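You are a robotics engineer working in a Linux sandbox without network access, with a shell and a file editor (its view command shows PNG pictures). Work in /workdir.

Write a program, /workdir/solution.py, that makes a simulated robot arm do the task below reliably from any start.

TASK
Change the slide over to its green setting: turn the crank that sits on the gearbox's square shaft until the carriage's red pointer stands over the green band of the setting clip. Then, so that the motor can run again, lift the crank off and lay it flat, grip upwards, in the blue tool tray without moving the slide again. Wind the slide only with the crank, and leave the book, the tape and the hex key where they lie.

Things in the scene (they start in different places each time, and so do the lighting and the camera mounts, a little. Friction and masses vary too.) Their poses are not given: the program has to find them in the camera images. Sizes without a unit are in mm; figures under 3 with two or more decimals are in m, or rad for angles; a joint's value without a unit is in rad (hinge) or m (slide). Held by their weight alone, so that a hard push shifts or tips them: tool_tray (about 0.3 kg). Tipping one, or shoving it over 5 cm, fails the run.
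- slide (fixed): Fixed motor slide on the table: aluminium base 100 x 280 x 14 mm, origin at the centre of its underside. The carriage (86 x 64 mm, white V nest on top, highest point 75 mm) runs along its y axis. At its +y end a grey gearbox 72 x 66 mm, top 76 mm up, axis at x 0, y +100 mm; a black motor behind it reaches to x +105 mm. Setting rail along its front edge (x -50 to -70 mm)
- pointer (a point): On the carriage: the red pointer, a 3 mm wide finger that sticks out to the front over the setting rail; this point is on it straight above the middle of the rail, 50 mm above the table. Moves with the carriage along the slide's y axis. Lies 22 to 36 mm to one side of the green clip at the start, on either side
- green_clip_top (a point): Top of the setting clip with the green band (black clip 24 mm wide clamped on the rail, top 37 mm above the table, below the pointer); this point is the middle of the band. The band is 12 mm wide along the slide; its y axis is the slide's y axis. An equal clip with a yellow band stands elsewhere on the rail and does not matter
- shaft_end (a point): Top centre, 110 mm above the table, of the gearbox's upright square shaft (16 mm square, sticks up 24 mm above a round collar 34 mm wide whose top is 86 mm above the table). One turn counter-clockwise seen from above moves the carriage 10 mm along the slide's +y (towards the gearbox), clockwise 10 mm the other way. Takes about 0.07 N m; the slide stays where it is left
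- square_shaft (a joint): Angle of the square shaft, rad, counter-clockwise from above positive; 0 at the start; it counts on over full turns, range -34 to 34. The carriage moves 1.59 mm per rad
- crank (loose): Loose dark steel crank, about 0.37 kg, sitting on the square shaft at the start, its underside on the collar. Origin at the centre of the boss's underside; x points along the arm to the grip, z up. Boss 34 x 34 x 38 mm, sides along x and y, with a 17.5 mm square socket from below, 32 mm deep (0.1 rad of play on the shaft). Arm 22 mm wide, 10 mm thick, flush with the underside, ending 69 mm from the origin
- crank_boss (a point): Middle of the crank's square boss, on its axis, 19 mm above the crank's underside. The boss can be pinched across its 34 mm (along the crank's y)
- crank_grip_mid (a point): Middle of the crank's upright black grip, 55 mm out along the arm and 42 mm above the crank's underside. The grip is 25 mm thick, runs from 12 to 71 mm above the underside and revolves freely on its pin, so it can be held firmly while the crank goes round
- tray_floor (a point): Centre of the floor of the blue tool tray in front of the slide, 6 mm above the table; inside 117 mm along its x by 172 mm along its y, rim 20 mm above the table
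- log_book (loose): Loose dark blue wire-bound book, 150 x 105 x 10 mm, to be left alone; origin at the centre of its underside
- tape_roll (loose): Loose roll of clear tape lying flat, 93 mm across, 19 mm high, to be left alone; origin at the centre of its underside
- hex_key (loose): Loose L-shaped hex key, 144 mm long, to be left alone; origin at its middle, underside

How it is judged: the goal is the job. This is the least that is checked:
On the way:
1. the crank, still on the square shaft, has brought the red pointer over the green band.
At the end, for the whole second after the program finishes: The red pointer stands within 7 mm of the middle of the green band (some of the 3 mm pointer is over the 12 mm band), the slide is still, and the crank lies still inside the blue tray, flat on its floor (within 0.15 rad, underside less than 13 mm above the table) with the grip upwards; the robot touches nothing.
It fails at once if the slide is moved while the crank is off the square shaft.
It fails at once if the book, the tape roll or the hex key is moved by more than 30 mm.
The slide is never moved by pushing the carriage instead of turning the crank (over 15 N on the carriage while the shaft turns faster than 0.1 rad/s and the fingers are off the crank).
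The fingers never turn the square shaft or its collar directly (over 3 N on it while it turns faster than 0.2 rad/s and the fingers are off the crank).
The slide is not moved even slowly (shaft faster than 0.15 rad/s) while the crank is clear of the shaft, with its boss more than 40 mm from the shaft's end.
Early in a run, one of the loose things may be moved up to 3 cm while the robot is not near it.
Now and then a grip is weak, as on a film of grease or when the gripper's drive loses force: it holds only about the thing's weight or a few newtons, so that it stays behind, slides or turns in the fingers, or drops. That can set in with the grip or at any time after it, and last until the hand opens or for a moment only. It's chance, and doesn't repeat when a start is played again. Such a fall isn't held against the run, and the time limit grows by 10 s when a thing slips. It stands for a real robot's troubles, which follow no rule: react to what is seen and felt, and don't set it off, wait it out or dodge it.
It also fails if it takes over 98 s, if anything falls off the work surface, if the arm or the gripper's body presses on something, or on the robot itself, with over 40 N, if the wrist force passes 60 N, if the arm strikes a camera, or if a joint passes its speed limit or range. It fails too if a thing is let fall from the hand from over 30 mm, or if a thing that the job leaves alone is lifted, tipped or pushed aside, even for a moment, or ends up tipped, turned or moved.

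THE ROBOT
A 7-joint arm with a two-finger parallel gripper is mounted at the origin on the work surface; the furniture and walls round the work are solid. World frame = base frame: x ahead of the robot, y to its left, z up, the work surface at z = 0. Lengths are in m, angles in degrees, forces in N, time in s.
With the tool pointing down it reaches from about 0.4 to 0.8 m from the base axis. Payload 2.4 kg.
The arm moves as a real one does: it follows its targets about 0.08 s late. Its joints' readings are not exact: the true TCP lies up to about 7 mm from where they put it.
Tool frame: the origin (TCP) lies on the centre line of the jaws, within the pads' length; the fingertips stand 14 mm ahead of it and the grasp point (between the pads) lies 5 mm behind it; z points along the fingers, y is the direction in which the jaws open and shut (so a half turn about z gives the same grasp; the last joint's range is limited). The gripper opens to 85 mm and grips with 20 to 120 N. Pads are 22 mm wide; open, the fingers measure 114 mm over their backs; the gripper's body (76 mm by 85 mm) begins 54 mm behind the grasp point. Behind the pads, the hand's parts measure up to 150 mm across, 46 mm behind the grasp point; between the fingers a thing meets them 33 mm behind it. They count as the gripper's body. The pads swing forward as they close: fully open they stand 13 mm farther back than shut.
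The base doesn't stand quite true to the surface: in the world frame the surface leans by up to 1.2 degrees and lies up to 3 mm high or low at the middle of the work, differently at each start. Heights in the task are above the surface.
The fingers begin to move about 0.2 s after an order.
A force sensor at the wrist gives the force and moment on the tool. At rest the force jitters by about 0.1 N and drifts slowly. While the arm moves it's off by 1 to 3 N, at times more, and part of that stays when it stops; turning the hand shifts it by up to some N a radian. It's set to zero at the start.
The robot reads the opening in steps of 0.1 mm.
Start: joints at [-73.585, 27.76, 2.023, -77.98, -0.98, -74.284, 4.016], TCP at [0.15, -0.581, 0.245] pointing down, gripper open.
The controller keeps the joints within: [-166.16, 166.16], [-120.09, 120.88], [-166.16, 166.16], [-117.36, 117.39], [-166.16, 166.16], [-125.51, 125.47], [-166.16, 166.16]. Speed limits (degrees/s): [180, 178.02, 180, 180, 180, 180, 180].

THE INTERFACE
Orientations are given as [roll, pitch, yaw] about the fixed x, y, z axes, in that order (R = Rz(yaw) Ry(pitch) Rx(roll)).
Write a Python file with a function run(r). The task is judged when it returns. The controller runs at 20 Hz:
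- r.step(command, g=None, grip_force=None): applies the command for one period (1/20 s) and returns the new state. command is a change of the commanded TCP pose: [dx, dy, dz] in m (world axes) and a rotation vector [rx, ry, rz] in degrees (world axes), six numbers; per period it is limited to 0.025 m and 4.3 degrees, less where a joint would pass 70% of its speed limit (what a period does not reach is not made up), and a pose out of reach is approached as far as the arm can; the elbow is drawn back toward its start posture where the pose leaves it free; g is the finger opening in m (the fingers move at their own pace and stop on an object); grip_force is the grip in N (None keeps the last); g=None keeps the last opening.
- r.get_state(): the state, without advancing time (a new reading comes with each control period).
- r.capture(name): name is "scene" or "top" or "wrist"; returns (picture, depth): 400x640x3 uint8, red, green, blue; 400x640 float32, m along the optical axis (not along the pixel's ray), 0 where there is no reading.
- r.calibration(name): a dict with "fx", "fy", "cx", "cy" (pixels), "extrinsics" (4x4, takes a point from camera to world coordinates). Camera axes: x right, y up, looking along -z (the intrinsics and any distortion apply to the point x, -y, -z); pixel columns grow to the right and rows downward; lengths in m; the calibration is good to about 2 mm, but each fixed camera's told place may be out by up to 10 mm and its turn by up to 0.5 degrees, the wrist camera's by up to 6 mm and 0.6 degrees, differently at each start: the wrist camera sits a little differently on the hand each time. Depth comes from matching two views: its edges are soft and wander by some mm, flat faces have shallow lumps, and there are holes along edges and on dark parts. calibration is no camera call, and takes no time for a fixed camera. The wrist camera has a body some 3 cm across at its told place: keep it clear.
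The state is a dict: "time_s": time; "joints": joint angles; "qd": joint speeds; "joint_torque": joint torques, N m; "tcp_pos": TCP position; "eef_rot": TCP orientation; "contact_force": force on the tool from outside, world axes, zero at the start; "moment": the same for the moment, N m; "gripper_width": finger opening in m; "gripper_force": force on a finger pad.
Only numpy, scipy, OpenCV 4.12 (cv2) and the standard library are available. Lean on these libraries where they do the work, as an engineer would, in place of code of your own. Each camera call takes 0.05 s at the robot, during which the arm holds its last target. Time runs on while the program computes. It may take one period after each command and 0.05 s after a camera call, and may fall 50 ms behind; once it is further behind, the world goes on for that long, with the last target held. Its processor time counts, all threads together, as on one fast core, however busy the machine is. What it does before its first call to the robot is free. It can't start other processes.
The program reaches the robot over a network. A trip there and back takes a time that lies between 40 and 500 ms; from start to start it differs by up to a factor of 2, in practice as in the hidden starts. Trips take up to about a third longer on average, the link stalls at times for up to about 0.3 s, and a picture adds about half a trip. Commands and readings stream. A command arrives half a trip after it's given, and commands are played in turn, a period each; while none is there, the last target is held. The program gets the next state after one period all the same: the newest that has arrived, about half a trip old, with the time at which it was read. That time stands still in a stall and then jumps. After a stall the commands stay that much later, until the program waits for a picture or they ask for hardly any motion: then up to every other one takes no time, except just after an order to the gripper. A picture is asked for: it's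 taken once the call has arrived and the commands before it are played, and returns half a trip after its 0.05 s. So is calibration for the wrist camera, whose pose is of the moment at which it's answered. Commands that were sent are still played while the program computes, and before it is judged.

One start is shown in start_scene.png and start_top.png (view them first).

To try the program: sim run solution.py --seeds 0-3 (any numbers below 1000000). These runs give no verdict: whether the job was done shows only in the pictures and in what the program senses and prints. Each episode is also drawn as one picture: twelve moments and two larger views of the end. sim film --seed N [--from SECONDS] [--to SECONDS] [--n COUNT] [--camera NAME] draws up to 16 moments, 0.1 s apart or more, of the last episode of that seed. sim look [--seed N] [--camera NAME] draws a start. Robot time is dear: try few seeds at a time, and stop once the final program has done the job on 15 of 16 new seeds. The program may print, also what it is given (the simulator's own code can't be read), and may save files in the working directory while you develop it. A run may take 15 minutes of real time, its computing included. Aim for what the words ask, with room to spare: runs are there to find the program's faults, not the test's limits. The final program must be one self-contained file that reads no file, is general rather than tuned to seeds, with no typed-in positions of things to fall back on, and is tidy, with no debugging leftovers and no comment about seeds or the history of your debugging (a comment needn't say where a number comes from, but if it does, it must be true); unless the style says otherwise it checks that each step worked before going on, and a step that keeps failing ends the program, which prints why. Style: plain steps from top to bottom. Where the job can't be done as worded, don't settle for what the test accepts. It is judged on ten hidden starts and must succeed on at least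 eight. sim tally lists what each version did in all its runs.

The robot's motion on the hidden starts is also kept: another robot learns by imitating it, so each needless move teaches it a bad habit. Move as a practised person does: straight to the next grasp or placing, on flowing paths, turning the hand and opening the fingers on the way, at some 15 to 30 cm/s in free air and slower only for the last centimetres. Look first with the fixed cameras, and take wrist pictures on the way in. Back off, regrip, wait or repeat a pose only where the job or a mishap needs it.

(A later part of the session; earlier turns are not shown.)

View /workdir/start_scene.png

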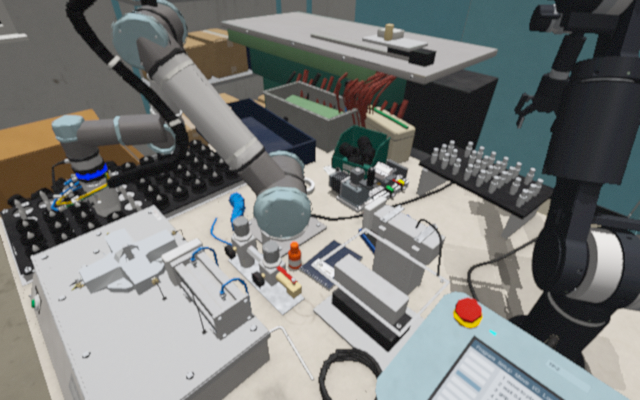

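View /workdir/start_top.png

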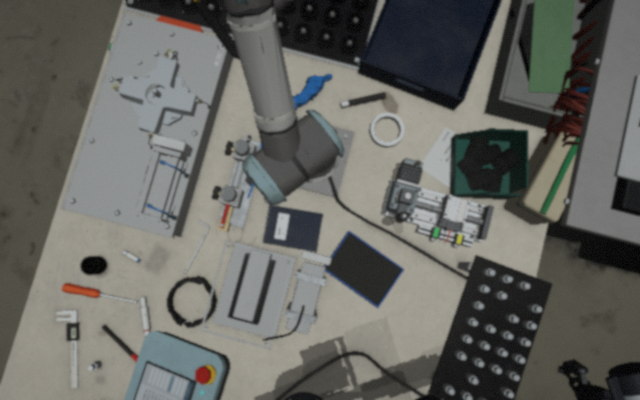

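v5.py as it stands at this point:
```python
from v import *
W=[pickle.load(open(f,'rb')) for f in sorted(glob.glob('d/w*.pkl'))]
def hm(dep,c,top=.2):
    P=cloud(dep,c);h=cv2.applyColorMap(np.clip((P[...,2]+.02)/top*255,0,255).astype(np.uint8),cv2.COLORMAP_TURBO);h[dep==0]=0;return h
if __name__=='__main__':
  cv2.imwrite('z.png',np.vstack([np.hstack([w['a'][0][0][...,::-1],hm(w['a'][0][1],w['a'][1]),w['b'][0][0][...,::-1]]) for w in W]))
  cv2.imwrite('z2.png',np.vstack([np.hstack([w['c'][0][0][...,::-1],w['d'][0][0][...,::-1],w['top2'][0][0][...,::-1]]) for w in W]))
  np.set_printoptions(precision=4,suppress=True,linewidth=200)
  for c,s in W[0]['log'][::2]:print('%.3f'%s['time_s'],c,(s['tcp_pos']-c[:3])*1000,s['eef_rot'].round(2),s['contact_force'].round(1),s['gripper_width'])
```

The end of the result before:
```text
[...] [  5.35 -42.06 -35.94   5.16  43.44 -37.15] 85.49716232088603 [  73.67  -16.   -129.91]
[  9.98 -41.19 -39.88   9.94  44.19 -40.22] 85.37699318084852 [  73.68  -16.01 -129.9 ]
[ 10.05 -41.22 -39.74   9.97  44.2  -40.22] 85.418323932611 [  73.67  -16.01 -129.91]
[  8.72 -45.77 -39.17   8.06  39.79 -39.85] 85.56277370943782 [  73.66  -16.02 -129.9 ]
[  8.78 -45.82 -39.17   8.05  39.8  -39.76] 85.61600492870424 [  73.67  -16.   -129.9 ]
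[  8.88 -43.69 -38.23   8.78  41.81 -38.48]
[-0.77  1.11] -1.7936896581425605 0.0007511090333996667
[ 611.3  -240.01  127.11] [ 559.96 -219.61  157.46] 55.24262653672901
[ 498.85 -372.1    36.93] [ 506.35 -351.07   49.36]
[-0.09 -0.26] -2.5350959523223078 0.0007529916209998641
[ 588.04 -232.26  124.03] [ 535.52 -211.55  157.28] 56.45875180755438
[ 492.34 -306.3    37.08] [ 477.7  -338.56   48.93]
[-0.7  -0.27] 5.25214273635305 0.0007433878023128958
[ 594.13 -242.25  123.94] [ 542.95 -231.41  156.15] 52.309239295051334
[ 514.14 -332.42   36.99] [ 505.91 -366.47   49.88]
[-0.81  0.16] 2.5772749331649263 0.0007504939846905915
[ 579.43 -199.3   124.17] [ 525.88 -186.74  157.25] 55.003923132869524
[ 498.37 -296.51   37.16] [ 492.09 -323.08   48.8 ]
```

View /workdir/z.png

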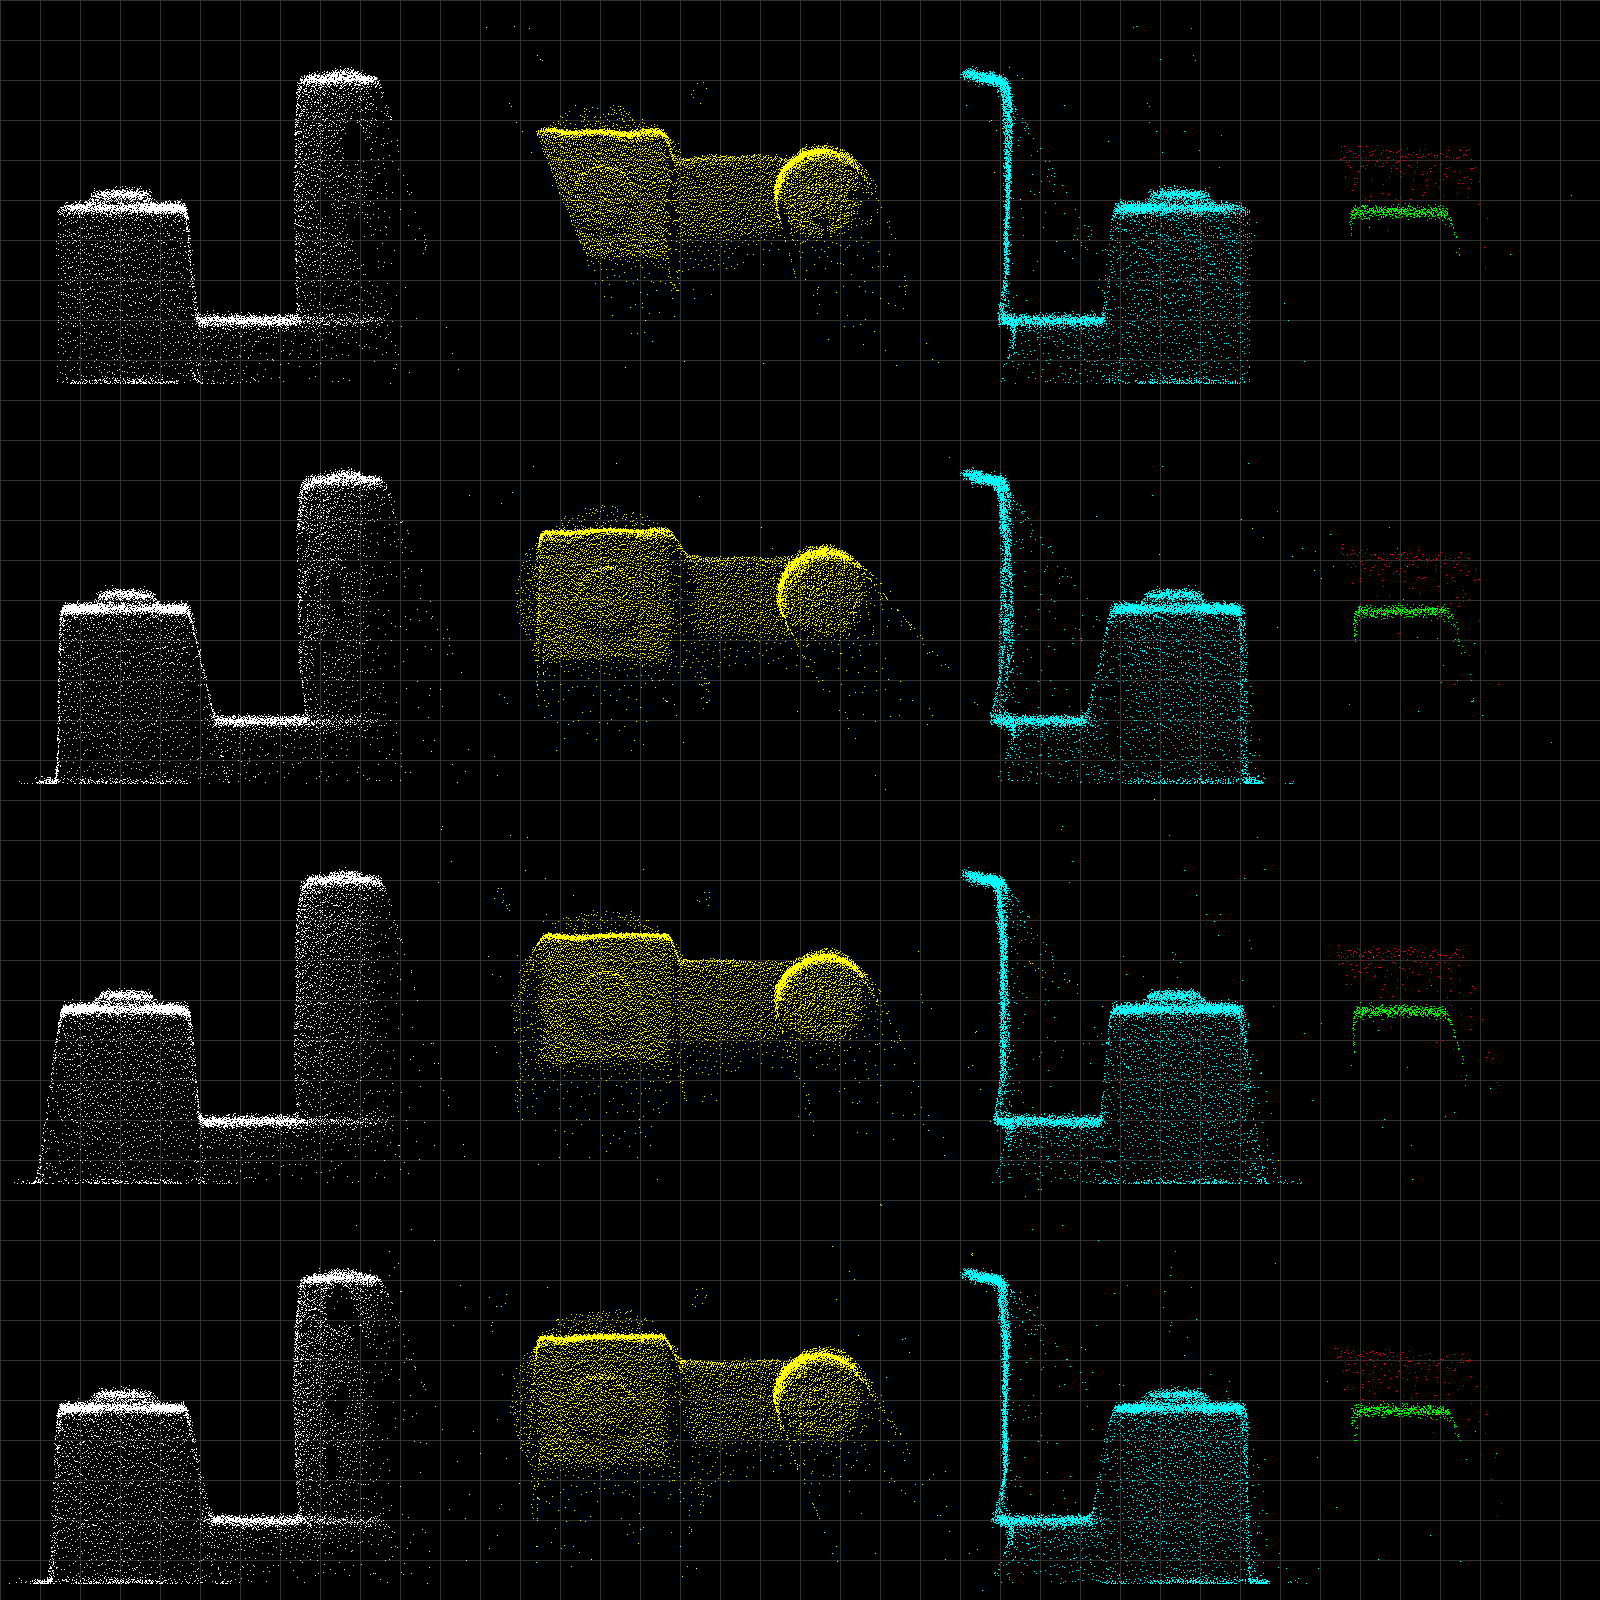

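```bash
cd /workdir; cat > solution.py <<'E'
"""Wind the slide to its green setting with the crank, then lay the crank in the blue tray.

Lengths are in m, angles in rad, forces in N. A pose is a pair (position, Rotation).
"""
import cv2
import numpy as np
from scipy.optimize import least_squares
from scipy.spatial.transform import Rotation

PERIOD = 0.05
UP = np.array([0.0, 0.0, 1.0])
HAND_DOWN = Rotation.from_euler("x", np.pi)

# Slide, crank and tray
TRAVEL_PER_RAD = 0.010 / (2 * np.pi)
RAIL_TO_SHAFT = 0.060
COLLAR_HEIGHT = 0.086
POINTER_TOP = 0.051
BAND_HEIGHT = 0.037
BAND_WIDTH = 0.012
CRANK_RADIUS = 0.055
GRIP_WIDTH = 0.025
BOSS_WIDTH = 0.034
TRAY_RIM_HALF = np.array([0.0875, 0.060])
TRAY_FLOOR = 0.006

# Where the TCP goes in the crank's frame
HOLD_ON_GRIP = np.array([CRANK_RADIUS, 0.0, 0.047])
HOLD_ON_BOSS = np.array([0.005, 0.0, 0.022])

# An open pad's edge nearest the wrist camera, and its rear end, in the tool frame
PAD_EDGE_X = 0.0105
PAD_REAR_Z = -0.0375

FAST, SLOW, WINDING_SPEED = 0.28, 0.04, 0.16
ACCELERATION = 0.6
TURN_RATE = 1.25


class Failed(Exception):
    """A step did not work; the message says why."""


# ---------------------------------------------------------------- geometry

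def about_z(angle):
    return Rotation.from_rotvec(UP * angle)


def heading(vector):
    return np.arctan2(vector[1], vector[0])


def yaw_of(rot):
    return heading(rot.apply([1, 0, 0]))


def nearest_turn(angle, reference, period=2 * np.pi):
    """The angle, shifted by whole periods to lie nearest the reference."""
    return angle - period * np.round((angle - reference) / period)


def tcp_pose(state):
    return np.array(state["tcp_pos"]), Rotation.from_euler("xyz", state["eef_rot"], degrees=True)


def densest(values, width=0.001):
    """The value round which the samples crowd most."""
    counts, edges = np.histogram(values, np.arange(values.min(), values.max() + 2 * width, width))
    peak = edges[counts.argmax()] + width / 2
    for _ in range(3):
        peak = values[np.abs(values - peak) < width].mean()
    return peak


def thinned(points, count):
    return points[::max(1, len(points) // count)]


def box_distance(points, centre, half):
    q = np.abs(points - centre) - half
    return np.linalg.norm(np.maximum(q, 0), axis=1) + np.minimum(q.max(axis=1), 0)


def crank_distance(points):
    """Signed distance from the crank's surface, for points in the crank's frame."""
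    boss = box_distance(points, [0, 0, 0.019], [0.017, 0.017, 0.019])
    arm = box_distance(points, [0.0345, 0, 0.005], [0.0345, 0.011, 0.005])
    radial = np.hypot(points[:, 0] - CRANK_RADIUS, points[:, 1])
    grip = box_distance(np.c_[radial, points[:, 2]], [0, 0.0415], [0.012, 0.0295])
    return np.minimum(np.minimum(boss, arm), grip)


def fit_crank(points, pose, free):
    """Refine the crank's pose on the points. `free` picks from x, y, z, rx, ry, rz in its own frame.

    Returns the pose and the share of the points that lie on the fitted crank.
    """
    local = pose[1].inv().apply(thinned(points, 700) - pose[0])
    change = np.zeros(6)

    def distances(values):
        change[free] = values
        return crank_distance(Rotation.from_rotvec(change[3:]).apply(local - change[:3], inverse=True))

    scale = np.array([0.002] * 3 + [0.05] * 3)[free]
    for tolerance in (0.004, 0.001):
        fit = least_squares(distances, change[free], x_scale=scale, loss="cauchy", f_scale=tolerance,
                            ftol=1e-3, max_nfev=20)
        on_crank = np.abs(distances(fit.x)) < 0.002
    return (pose[0] + pose[1].apply(change[:3]), pose[1] * Rotation.from_rotvec(change[3:])), on_crank.mean()


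# ---------------------------------------------------------------- seeing

class View:
    """A picture with a world point and a height above the table for each pixel."""

    def __init__(self, picture, depth, lens, camera):
        rows, cols = np.indices(depth.shape, dtype=np.float32)
        rays = np.dstack([(cols - lens["cx"]) / lens["fx"], (lens["cy"] - rows) / lens["fy"], -np.ones_like(rows)])
        self.eye = camera[0]
        self.rays = cv2.transform(rays, camera[1].as_matrix())
        self.points = self.rays * depth[..., None] + self.eye.astype(np.float32)
        self.valid = depth > 0
        square = np.ones((3, 3), np.uint8)
        self.sharp = self.valid & (cv2.morphologyEx(depth, cv2.MORPH_GRADIENT, square) < 0.006)
        self.hsv = cv2.cvtColor(picture, cv2.COLOR_RGB2HSV)
        self.fit_table()

    def fit_table(self):
        low = self.points[::5, ::5][self.valid[::5, ::5]].astype(float)
        low = low[np.abs(low[:, 2]) < 0.03]
        if len(low) < 200:
            raise Failed("the table is not in the picture")
        basis = np.c_[low[:, :2], np.ones(len(low))]
        plane = np.array([0, 0, densest(low[:, 2], 0.003)])
        for tolerance in (0.006, 0.004, 0.003, 0.002, 0.002):
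            near = np.abs(low[:, 2] - basis @ plane) < tolerance
            plane = np.linalg.lstsq(basis[near], low[near, 2], rcond=None)[0]
        normal = np.r_[-plane[:2], 1]
        self.up, self.level = normal / np.linalg.norm(normal), plane[2] / np.linalg.norm(normal)
        self.tilt = Rotation.align_vectors([self.up], [UP])[0]
        self.height = self.points @ self.up.astype(np.float32) - np.float32(self.level)

    def at_height(self, point, height):
        """The point moved along the table's normal to the given height."""
        return point + self.up * (height + self.level - point @ self.up)

    def on_plane(self, mask, height):
        """Where the masked pixels' rays meet the plane at the given height."""
        rays = self.rays[mask]
        return self.eye + rays * ((height + self.level - self.eye @ self.up) / (rays @ self.up))[:, None]

    def between(self, low, high):
        return self.valid & (self.height > low) & (self.height < high)

    def coloured(self, name):
        hues, saturation = {"red": ([(0, 8), (170, 180)], 100), "yellow": ([(16, 36)], 100),
                            "green": ([(50, 80)], 75), "blue": ([(100, 122)], 80)}[name]
        return np.any([cv2.inRange(self.hsv, (low, saturation, 35), (high, 255, 255)) for low, high in hues], axis=0)


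def top_view(r):
    picture, depth = r.capture("top")
    lens = r.calibration("top")
    place = np.array(lens["extrinsics"])
    return View(picture, depth, lens, (place[:3, 3], Rotation.from_matrix(place[:3, :3])))


def band_centres(view, colour):
    """Centres of the patches that have the colour, size and height of a clip's band."""
    count, labels, stats, _ = cv2.connectedComponentsWithStats(view.coloured(colour).astype(np.uint8))
    centres = []
    for label in range(1, count):
        if 15 < stats[label, cv2.CC_STAT_AREA] < 150:
            patch = labels == label
            if (patch & view.between(0.015, 0.06)).sum() > 0.4 * patch.sum():
                centres.append(view.on_plane(patch, BAND_HEIGHT).mean(axis=0))
    return centres


def locate_slide(top):
    """Rough places of the green band and of the shaft, from the top camera."""
    pairs = [(green, yellow) for green in band_centres(top, "green") for yellow in band_centres(top, "yellow")]
    carriage_high, boss_high = top.points[top.between(0.04, 0.085)], top.points[top.between(0.108, 0.135)]
    best, found = 0, None
    for green, yellow in pairs:
        if not 0.02 < np.linalg.norm(green - yellow) < 0.16:
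            continue
        for sense in (1, -1):
            axes = about_z(heading(sense * (yellow - green)) - np.pi / 2)
            x, y, _ = axes.inv().apply(carriage_high - green).T
            carriage = np.sum((np.abs(x - RAIL_TO_SHAFT) < 0.04) & (np.abs(y) < 0.06))
            x, y, _ = axes.inv().apply(boss_high - green).T
            boss = boss_high[(np.abs(x - RAIL_TO_SHAFT) < 0.028) & (y > 0.05) & (y < 0.24)]
            if len(boss) > 20 and carriage > best:
                best, found = carriage, (green, top.at_height(np.median(boss, axis=0), COLLAR_HEIGHT))
    if found is None:
        raise Failed("the top camera does not show the slide with its clips and crank")
    return found


def locate_tray(top, shaft):
    """Rough pose of the tray (x along its length): the best match of its outline to the low blue pixels."""
    cell, cells = 0.004, 176
    corner = shaft[:2] - cell * cells / 2
    rim = top.on_plane(top.coloured("blue") & (top.between(-0.01, 0.035) | ~top.valid), 0.018)
    blue = np.histogram2d(*((rim[:, :2] - corner) / cell).T, bins=cells, range=[[0, cells]] * 2)[0] > 0
    offsets = (np.indices((61, 61)).reshape(2, -1).T - 30) * cell
    best, found = 0.1, None
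    for yaw in np.arange(0, np.pi, np.pi / 45):
        distance = box_distance(offsets @ about_z(yaw).as_matrix()[:2, :2], 0, TRAY_RIM_HALF).reshape(61, 61)
        outline, inside = np.abs(distance) < 0.005, distance < -0.012
        score = cv2.filter2D(blue.astype(np.float32), -1, outline / outline.sum() - inside / inside.sum())
        if score.max() > best:
            place = corner + (np.array(np.unravel_index(score.argmax(), score.shape)) + 0.5) * cell
            best, found = score.max(), (top.at_height(np.r_[place, 0], TRAY_FLOOR), about_z(yaw))
    if found is None:
        raise Failed("the top camera does not show the blue tray")
    return found


def measure_tray(view, tray):
    """Pose of the tray's floor from a wrist picture, starting from an earlier one."""
    rim = view.points[view.coloured("blue") & view.between(0.012, 0.026)]
    rim = rim[np.abs(box_distance(tray[1].inv().apply(rim - tray[0])[:, :2], 0, TRAY_RIM_HALF)) < 0.045]
    if len(rim) < 150:
        raise Failed("the wrist camera does not show the tray's rim")
    rim = thinned(rim, 600)

    def distances(guess):
        return box_distance((rim[:, :2] - guess[:2]) @ about_z(guess[2]).as_matrix()[:2, :2], 0, TRAY_RIM_HALF)

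    guess = np.r_[tray[0][:2], yaw_of(tray[1])]
    for tolerance in (0.02, 0.002):
        guess = least_squares(distances, guess, x_scale=[0.01, 0.01, 0.1], loss="cauchy", f_scale=tolerance).x
    if np.mean(np.abs(distances(guess)) < 0.004) < 0.6:
        raise Failed("the blue rim in the wrist picture does not fit the tray")
    return view.at_height(np.r_[guess[:2], 0], TRAY_FLOOR), view.tilt * about_z(guess[2])


def measure_seated_crank(view, shaft):
    """Pose of the crank on the shaft from a wrist picture, or None if it is not there."""
    near = np.linalg.norm(view.points[..., :2] - shaft[:2], axis=2) < 0.095
    boss = view.points[near & view.sharp & view.between(0.121, 0.130)]
    grip = view.points[near & view.sharp & view.between(0.135, 0.162)]
    if len(grip) < 50:
        return None
    grip = np.median(grip, axis=0)
    boss = boss[np.linalg.norm(boss[:, :2] - grip[:2], axis=1) > 0.025]
    if len(boss) < 200:
        return None
    boss = np.median(boss, axis=0)
    guess = view.at_height(boss, COLLAR_HEIGHT), view.tilt * about_z(heading(grip - boss))
    crank, share = fit_crank(view.points[near & view.sharp & view.between(0.092, 0.162)], guess, [0, 1, 5])
    return crank if share > 0.7 else None


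def measure_setting(view, shaft, green):
    """The green band's centre, and how far the pointer has to go along the slide's +y to stand over it."""
    band = view.on_plane(view.coloured("green") & view.between(BAND_HEIGHT - 0.003, 0.055), BAND_HEIGHT)
    band = band[np.linalg.norm(band[:, :2] - green[:2], axis=1) < 0.045]
    if len(band) < 60:
        raise Failed("the wrist camera does not show the green band")
    green = np.median(band, axis=0)
    to_shaft = (shaft - green)[:2]
    axes = about_z(heading(to_shaft) - np.arccos(RAIL_TO_SHAFT / np.linalg.norm(to_shaft)))
    x, y, _ = axes.inv().apply(view.on_plane(view.coloured("red"), POINTER_TOP) - green).T
    pointer = y[(np.abs(x) < 0.008) & (np.abs(y) < 0.06)]
    if len(pointer) < 15:
        raise Failed("the wrist camera does not show the red pointer")
    low, high = np.percentile(axes.inv().apply(band - green)[:, 1], [2, 98])
    middle = (low + high) / 2
    if high - low < BAND_WIDTH - 0.0015:
        # The pointer hides one edge of the band: go by the other.
        hidden = axes.inv().apply(view.on_plane(view.coloured("red"), BAND_HEIGHT) - green)[:, 1]
        middle = low + BAND_WIDTH / 2 if np.median(hidden) > middle else high - BAND_WIDTH / 2
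    return green, middle - np.median(pointer)


class WristCamera:
    """The wrist camera; its first picture, with the hand wide open, corrects its told place on the hand."""

    def __init__(self, arm):
        self.arm = arm
        self.lens = arm.r.calibration("wrist")
        place = np.array(self.lens["extrinsics"])
        self.offset = arm.rot.inv().apply(place[:3, 3] - arm.pos)
        self.rot = arm.rot.inv() * Rotation.from_matrix(place[:3, :3])
        self.corrected = False

    def pose(self, pos, rot):
        return pos + rot.apply(self.offset), rot * self.rot

    def sees(self, point, pos, rot):
        """Whether the point would be well inside the picture and above the fingers, with the hand at this pose."""
        eye, turn = self.pose(pos, rot)
        x, y, z = turn.inv().apply(point - eye)
        col, row = self.lens["cx"] - self.lens["fx"] * x / z, self.lens["cy"] + self.lens["fy"] * y / z
        return 60 < col < 580 and 45 < row < 215

    def look(self):
        self.arm.hold(2)
        picture, depth = self.arm.r.capture("wrist")
        self.arm.state = self.arm.r.get_state()
        hand = tcp_pose(self.arm.state)
        view = View(picture, depth, self.lens, self.pose(*hand))
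        if not self.corrected:
            close = view.points[view.valid & (depth < 0.16)]
            self.offset = self.offset - self.pad_error(hand[1].inv().apply(close - hand[0]))
            self.corrected = True
            view = View(picture, depth, self.lens, self.pose(*hand))
        view.hand = hand
        return view

    @staticmethod
    def pad_error(points):
        """How far the open pads appear from where they are, in the tool frame."""
        x, y, z = points.T
        corners = []
        for side in (-1, 1):
            pad = (z > -0.028) & (z < -0.008) & (np.abs(side * y - 0.045) < 0.012) & (np.abs(x) < 0.02)
            if pad.sum() < 100:
                raise Failed("the wrist camera does not show the finger pads")
            edge, face = densest(x[pad]), densest(y[pad])
            rear = ((z > -0.047) & (z < -0.028) & (np.abs(side * (y - face) - 0.004) < 0.0025)
                    & (np.abs(x - edge + 0.005) < 0.0035))
            corners.append([edge, face, densest(z[rear]) if rear.sum() > 20 else PAD_REAR_Z])
        return np.mean(corners, axis=0) - [PAD_EDGE_X, 0, PAD_REAR_Z]


# ---------------------------------------------------------------- moving

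def paced(distance, speed_limit):
    """Distance reached at each period along a path, from rest to rest within the speed limits."""
    squared = np.broadcast_to(speed_limit, distance.shape) ** 2
    squared[[0, -1]] = 0
    ramp = 2 * ACCELERATION * distance
    squared = np.minimum(np.minimum.accumulate(squared - ramp) + ramp,
                         np.minimum.accumulate((squared + ramp)[::-1])[::-1] - ramp)
    speed = np.sqrt(np.maximum(squared, 0))
    times = np.r_[0, np.cumsum(2 * np.diff(distance) / (speed[1:] + speed[:-1] + 1e-9))]
    ticks = np.interp(np.linspace(0, times[-1], int(times[-1] / PERIOD) + 2), times, distance)
    return np.convolve(np.r_[ticks[0], ticks, ticks[-1], ticks[-1]], [0.25, 0.5, 0.25], "valid")


def rounded(points, radius):
    """Closely spaced points along the polyline with its corners rounded off."""
    u = np.linspace(0, 1, 40, endpoint=False)[:, None]
    pieces, start = [], points[0]
    for before, corner, after in zip(points, points[1:], points[2:]):
        entry, leave = (corner + (end - corner) * min(0.5, radius / (np.linalg.norm(end - corner) + 1e-9))
                        for end in (before, after))
        pieces += [start + u * (entry - start), (1 - u) ** 2 * entry + 2 * u * (1 - u) * corner + u ** 2 * leave]
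        start = leave
    path = np.vstack(pieces + [start + u * (points[-1] - start), points[-1]])
    return path[np.r_[True, np.linalg.norm(np.diff(path, axis=0), axis=1) > 1e-7]]


class Arm:
    """Keeps the commanded pose and streams smooth moves."""

    def __init__(self, r):
        self.r = r
        self.state = r.get_state()
        self.pos, self.rot = tcp_pose(self.state)
        self.opening, self.squeeze = None, None
        self.tare()

    @property
    def width(self):
        return self.state["gripper_width"]

    @property
    def force(self):
        return self.state["contact_force"] - self.zero

    def tare(self):
        self.zero = np.array(self.state["contact_force"])

    def step(self, pos, rot):
        turn = (rot * self.rot.inv()).as_rotvec(degrees=True)
        self.state = self.r.step(np.r_[pos - self.pos, turn], self.opening, self.squeeze)
        self.pos, self.rot = pos, rot

    def hold(self, periods):
        for _ in range(periods):
            self.step(self.pos, self.rot)

    def move(self, points, rot=None, slow_start=0.0, slow_end=0.0, turn_after=0.0, radius=0.03, stop=None):
        """Flow through the points, turning the hand on the way. Returns False if `stop` ended the move."""
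        path = rounded(np.array([self.pos, *points]), radius)
        if len(path) < 3:
            return True
        legs = np.diff(path, axis=0)
        lengths = np.linalg.norm(legs, axis=1)
        along = np.r_[0, np.cumsum(lengths)]
        bend = np.linalg.norm(np.diff(legs / lengths[:, None], axis=0), axis=1) / lengths[1:]
        limit = np.minimum(FAST, np.sqrt(2 * ACCELERATION / (np.r_[0, bend, 0] + 1e-6)))
        limit[(along < slow_start) | (along > along[-1] - slow_end)] = SLOW

        first = self.rot
        turn = np.zeros(3) if rot is None else (rot * first.inv()).as_rotvec()
        begin = min(turn_after, 0.6 * along[-1])
        end = max(along[-1] - slow_end, begin + 0.3 * along[-1])
        share = np.interp(along, np.linspace(begin, end, 41), smooth_ramp(np.linspace(0, 1, 41)))
        limit = np.minimum(limit, TURN_RATE / (np.linalg.norm(turn) * np.gradient(share, along) + 1e-6))

        for s in paced(along, limit):
            pos = np.array([np.interp(s, along, axis) for axis in path.T])
            self.step(pos, Rotation.from_rotvec(turn * np.interp(s, along, share)) * first)
            if stop and stop():
                return False
        return True

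    def close_on(self, width, squeeze):
        """Close the fingers; True if they come to rest on something of this width."""
        self.opening, self.squeeze = 0.0, squeeze
        for _ in range(40):
            self.hold(1)
            if self.width < width - 0.005:
                return False
            if self.width < width + 0.003 and self.state["gripper_force"] > 0.5 * squeeze:
                return True
        return abs(self.width - width) < 0.003

    def release(self, opening):
        """Open the fingers, and wait only until they have let go."""
        held, self.opening = self.width, opening
        for _ in range(30):
            self.hold(1)
            if self.width > min(held + 0.002, opening - 0.002):
                return
        raise Failed("the fingers do not open")


def smooth_ramp(u):
    """From 0 to 1 at an even rate, eased over the first and last fifth."""
    return (np.minimum(u, 0.2) ** 2 / 0.4 + np.maximum(u - 0.2, 0) - np.maximum(u - 0.8, 0) ** 2 / 0.4) / 0.8


class Winder:
    """Leads the held grip round the shaft, and shifts the circle to keep the sideways force small."""

    def __init__(self, arm, crank, tilt):
        self.arm, self.tilt = arm, tilt
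        self.angle = yaw_of(tilt.inv() * crank[1])
        self.yaw = yaw_of(tilt.inv() * arm.rot)
        self.radius = CRANK_RADIUS
        self.centre = arm.pos - self.spoke(self.angle) * self.radius
        self.rise = 0.0

    def spoke(self, angle):
        return self.tilt.apply([np.cos(angle), np.sin(angle), 0])

    def hand(self, angle, yaw):
        return self.centre + self.spoke(angle) * self.radius, self.tilt * about_z(yaw) * HAND_DOWN

    def wind_to(self, angle, yaw):
        """Wind to the crank angle while the hand turns to the yaw. Returns False if the grip is lost."""
        arm, up = self.arm, self.tilt.apply(UP)
        first_angle, first_yaw = self.angle, self.yaw
        length = abs(angle - first_angle) * CRANK_RADIUS
        if length < 0.001:
            return True
        speed = min(WINDING_SPEED, TURN_RATE * length / (abs(yaw - first_yaw) + 1e-6))
        for share in paced(np.linspace(0, length, 400), speed) / length:
            outward = arm.state["tcp_pos"] - self.centre
            outward -= up * (outward @ up)
            outward /= np.linalg.norm(outward)
            pull = arm.force @ outward
            pull = np.clip(pull - np.clip(pull, -2, 2), -20, 20)
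            self.centre = self.centre + 1.0e-5 * pull * outward
            self.radius += 0.4e-5 * pull
            wanted = 0.0015 if arm.force @ up < 4 else 0.004
            self.rise = max(self.rise, min(self.rise + 0.0002, wanted))
            self.angle = first_angle + share * (angle - first_angle)
            self.yaw = first_yaw + share * (yaw - first_yaw)
            pos, rot = self.hand(self.angle, self.yaw)
            arm.step(pos + up * self.rise, rot)
            if abs(arm.width - GRIP_WIDTH) > 0.005 or np.linalg.norm(arm.force) > 35:
                return False
        return True


# ---------------------------------------------------------------- the job

def job(r):
    arm = Arm(r)
    top = top_view(r)
    camera = WristCamera(arm)
    green, shaft = locate_slide(top)
    tray = locate_tray(top, shaft)

    side_on = nearest_turn(heading(shaft - green) - np.pi / 2, heading(shaft))
    look_rot = about_z(side_on) * HAND_DOWN
    look_pos = top.at_height(0.6 * shaft + 0.4 * green - look_rot.apply([0.04, 0, 0]), 0.23)
    arm.move([look_pos], look_rot)
    view = camera.look()
    crank = measure_seated_crank(view, shaft)
    print("shaft shift", crank[0] - shaft, camera.offset)
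    tray = tray[0] + crank[0] - shaft, tray[1]
    shaft, tilt, up = crank[0], view.tilt, view.up
    green, gap = measure_setting(view, shaft, green)
    print("gap", gap, "crank", shaft, yaw_of(crank[1]))

    yaw = nearest_turn(yaw_of(crank[1]), side_on, np.pi)
    hold = shaft + crank[1].apply(HOLD_ON_GRIP)
    arm.opening = 0.055
    arm.move([hold + 0.06 * up, hold], tilt * about_z(yaw) * HAND_DOWN, slow_end=0.008, radius=0.02)
    arm.tare()
    print("close", arm.close_on(GRIP_WIDTH, 40), arm.width, arm.state["time_s"])

    winder = Winder(arm, crank, tilt)
    goal = winder.angle + gap / TRAVEL_PER_RAD
    place_yaw = nearest_turn(yaw_of(tray[1]), side_on - np.pi / 2, np.pi)
    end_yaw = nearest_turn(goal, side_on - 0.6, np.pi)
    for back in np.arange(0, 3 * np.pi, 0.1):
        angle = goal - np.sign(gap) * back
        yaw = end_yaw + np.clip(side_on - end_yaw, -0.35 * back, 0.35 * back)
        if camera.sees(green, *winder.hand(angle, yaw)):
            break
    print("wind", winder.wind_to(angle, yaw), back, yaw, end_yaw, arm.state["time_s"])
    green, gap = measure_setting(camera.look(), shaft, green)
    print("gap", gap, "expected", (goal - angle) * TRAVEL_PER_RAD)
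    print("wind", winder.wind_to(goal, end_yaw), winder.centre - shaft, winder.radius, winder.rise, arm.state["time_s"])

    crank = shaft, tilt * about_z(goal)
    arm.release(0.056)
    hold = shaft + crank[1].apply(HOLD_ON_BOSS)
    arm.move([hold + 0.02 * up, hold], radius=0.02)
    arm.tare()
    print("close", arm.close_on(BOSS_WIDTH, 80), arm.width, arm.state["time_s"])
    in_hand = arm.rot.inv().apply(crank[0] - arm.pos), arm.rot.inv() * crank[1]

    def placed(tray, in_hand):
        rot = tray[1] * about_z(nearest_turn(0, place_yaw - yaw_of(tray[1]), np.pi)) * HAND_DOWN
        middle = in_hand[0] + in_hand[1].apply([0.026, 0, 0])
        return tray[0] + rot.apply([0.02, 0, 0]) - rot.apply(middle), rot

    pos, rot = placed(tray, in_hand)
    lifted = arm.pos + 0.06 * up
    over = view.at_height(pos, 0.09)
    arm.move([lifted, view.at_height(over + 0.3 * (lifted - over), 0.155), over], rot, slow_start=0.025, turn_after=0.05, radius=0.025)
    view = camera.look()
    print("tray", tray[0], yaw_of(tray[1]))
    tray = measure_tray(view, tray)
    print("tray", tray[0], yaw_of(tray[1]), arm.state["time_s"])
    pos, rot = placed(tray, in_hand)
    arm.tare()
    arm.move([pos + 0.02 * up, pos - 0.001 * up], rot, slow_end=0.012, stop=lambda: arm.force[2] > 5)
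    arm.release(0.056)
    arm.move([arm.pos + 0.08 * up])
    camera.look()


def run(r):
    try:
        job(r)
    except Failed as reason:
        print("Stopped:", reason)
E
cat > harness.txt <<'E'

# ---- development harness: logs every state and picture
import pickle as _pk, time as _tm, traceback as _tb
_run = run
class _R:
    def __init__(s, r): s.r=r; s.log=[]; s.pics=[]; s.cal={}; s.s0=r.get_state()
    def step(s,c,g=None,f=None):
        if 'inject' in globals(): c,g,f=inject(s,c,g,f)
        st=s.r.step(c,g,f); s.log.append((np.array(c),g,f,st)); return st
    def get_state(s): return s.r.get_state()
    def capture(s,n):
        o=s.r.capture(n); s.pics.append((n,o,s.r.get_state(),len(s.log))); return o
    def calibration(s,n):
        s.cal[n]=s.r.calibration(n); return s.cal[n]
def run(r):
    w=_R(r)
    try: _run(w)
    except Exception: print(_tb.format_exc())
    name='d/r%d.pkl'%(_tm.time_ns()//1000%10**10); print(name)
    _pk.dump(dict(log=w.log,pics=w.pics,cal=w.cal,s0=w.s0),open(name,'wb'))
E
cat > t1.py <<'E'
from v5 import *
import solution as S,time
from scipy.spatial.transform import Rotation as Ro
np.set_printoptions(precision=4,suppress=True,linewidth=200)
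def V(x):
    (im,dep),c=x[:2];E=c['extrinsics'];return S.View(im,dep,c,(E[:3,3],Ro.from_matrix(E[:3,:3])))
for d in D+W:
    t=time.process_time();top=V(d['top']);g,s=S.locate_slide(top);t1=time.process_time();tr=S.locate_tray(top,s)
    print(g,s,tr[0],np.degrees(S.yaw_of(tr[1])).round(),round(t1-t,3),round(time.process_time()-t1,3))
    if 'a' in d:
      for k in 'ab':
        t=time.process_time();v=V(d[k]);t1=time.process_time();c=S.measure_seated_crank(v,s);
        print('   ',c and (c[0],np.degrees(S.yaw_of(c[1])),S.measure_setting(v,c[0],g)),round(t1-t,3),round(time.process_time()-t1,3))
      for k in 'acd':
        t=S.measure_tray(V(d[k]),tr);print('     ',t[0],np.degrees(S.yaw_of(t[1])))
E
OMP_NUM_THREADS=1 python3 t1.py
```

```text
[ 0.4741 -0.4116  0.0363] [ 0.5733 -0.2572  0.0867] [ 0.4112 -0.1672  0.0044] 52.0 0.027 0.085
[ 0.4817 -0.3788  0.0428] [ 0.5977 -0.2498  0.0939] [ 0.4196 -0.164   0.0137] 52.0 0.022 0.085
[ 0.4876 -0.3778  0.0405] [ 0.6058 -0.2547  0.0908] [ 0.4158 -0.1648  0.0113] 48.0 0.018 0.093
[ 0.4837 -0.3575  0.0381] [ 0.5695 -0.1943  0.0868] [ 0.4035 -0.1563  0.0085] 60.0 0.028 0.107
[ 0.5058 -0.3074  0.0256] [ 0.5995 -0.2222  0.0758] [ 0.4095 -0.1561 -0.0037] 56.0 0.019 0.09
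[ 0.5045 -0.3356  0.0416] [ 0.5949 -0.2495  0.09  ] [ 0.405  -0.1595  0.0111] 56.0 0.02 0.089
[ 0.4816 -0.3676  0.0351] [ 0.6017 -0.2358  0.0829] [ 0.4077 -0.1658  0.0043] 56.0 0.018 0.088
[ 0.4883 -0.3539  0.0384] [ 0.5971 -0.2186  0.0894] [ 0.419  -0.1567  0.0082] 52.0 0.018 0.086
[ 0.4933 -0.3786  0.0382] [ 0.6102 -0.2531  0.0882] [ 0.4162 -0.1672  0.0087] 52.0 0.019 0.086
    (array([ 0.6117, -0.2413,  0.0839]), np.float64(158.37527248799955), (array([ 0.4996, -0.3727,  0.0338]), np.float64(-0.022250769973235215))) 0.01 0.023
    (array([ 0.6121, -0.2425,  0.084 ]), np.float64(158.19617625470036), (array([ 0.4998, -0.3736,  0.0341]), np.float64(-0.02218342814223792))) 0.008 0.019
      [ 0.4172 -0.1596  0.0081] 52.85499592726747
      [ 0.4302 -0.1865  0.0067] 52.853091813034034
      [ 0.4298 -0.187   0.0068] 53.00637957244264
[ 0.482  -0.3127  0.0391] [ 0.5781 -0.2409  0.0881] [ 0.3961 -0.1549  0.0069] 60.0 0.017 0.088
    (array([ 0.5865, -0.2313,  0.083 ]), np.float64(158.39053164929646), (array([ 0.4922, -0.3063,  0.0345]), np.float64(0.03494568030269208))) 0.009 0.021
    (array([ 0.5866, -0.2317,  0.0831]), np.float64(158.84629331511138), (array([ 0.4921, -0.3067,  0.0346]), np.float64(0.03501671306538454))) 0.008 0.019
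      [ 0.4061 -0.1484  0.0029] 61.247474065930525
      [ 0.3878 -0.1521  0.0026] 61.36925782396204
      [ 0.3885 -0.1534  0.0025] 61.43680363415965
[ 0.5204 -0.332   0.0383] [ 0.6019 -0.2401  0.0861] [ 0.4239 -0.162   0.0069] 52.0 0.021 0.094
    (array([ 0.5941, -0.2406,  0.0898]), np.float64(167.87289169874256), (array([ 0.5146, -0.3323,  0.0422]), np.float64(0.03467795821899445))) 0.009 0.022
    (array([ 0.5943, -0.2412,  0.0901]), np.float64(167.83700338824195), (array([ 0.5149, -0.3328,  0.0426]), np.float64(0.03489350903900906))) 0.008 0.021
      [ 0.4346 -0.1568  0.0114] 53.29955568230245
      [ 0.4324 -0.154   0.0115] 53.330138027252424
      [ 0.4326 -0.154   0.0113] 53.73589979385728
[ 0.4945 -0.3091  0.0447] [ 0.577  -0.2118  0.0933] [ 0.411  -0.1617  0.0138] 60.0 0.016 0.09
    (array([ 0.5804, -0.198 ,  0.0877]), np.float64(167.43697796461572), (array([ 0.4989, -0.2967,  0.0396]), np.float64(0.027471131561870806))) 0.009 0.017
    None 0.008 0.008
      [ 0.4293 -0.1486  0.01  ] 59.88737381419673
      [ 0.4317 -0.1511  0.0094] 60.589363459081206
      [ 0.4321 -0.1525  0.0096] 60.11328257808553
```

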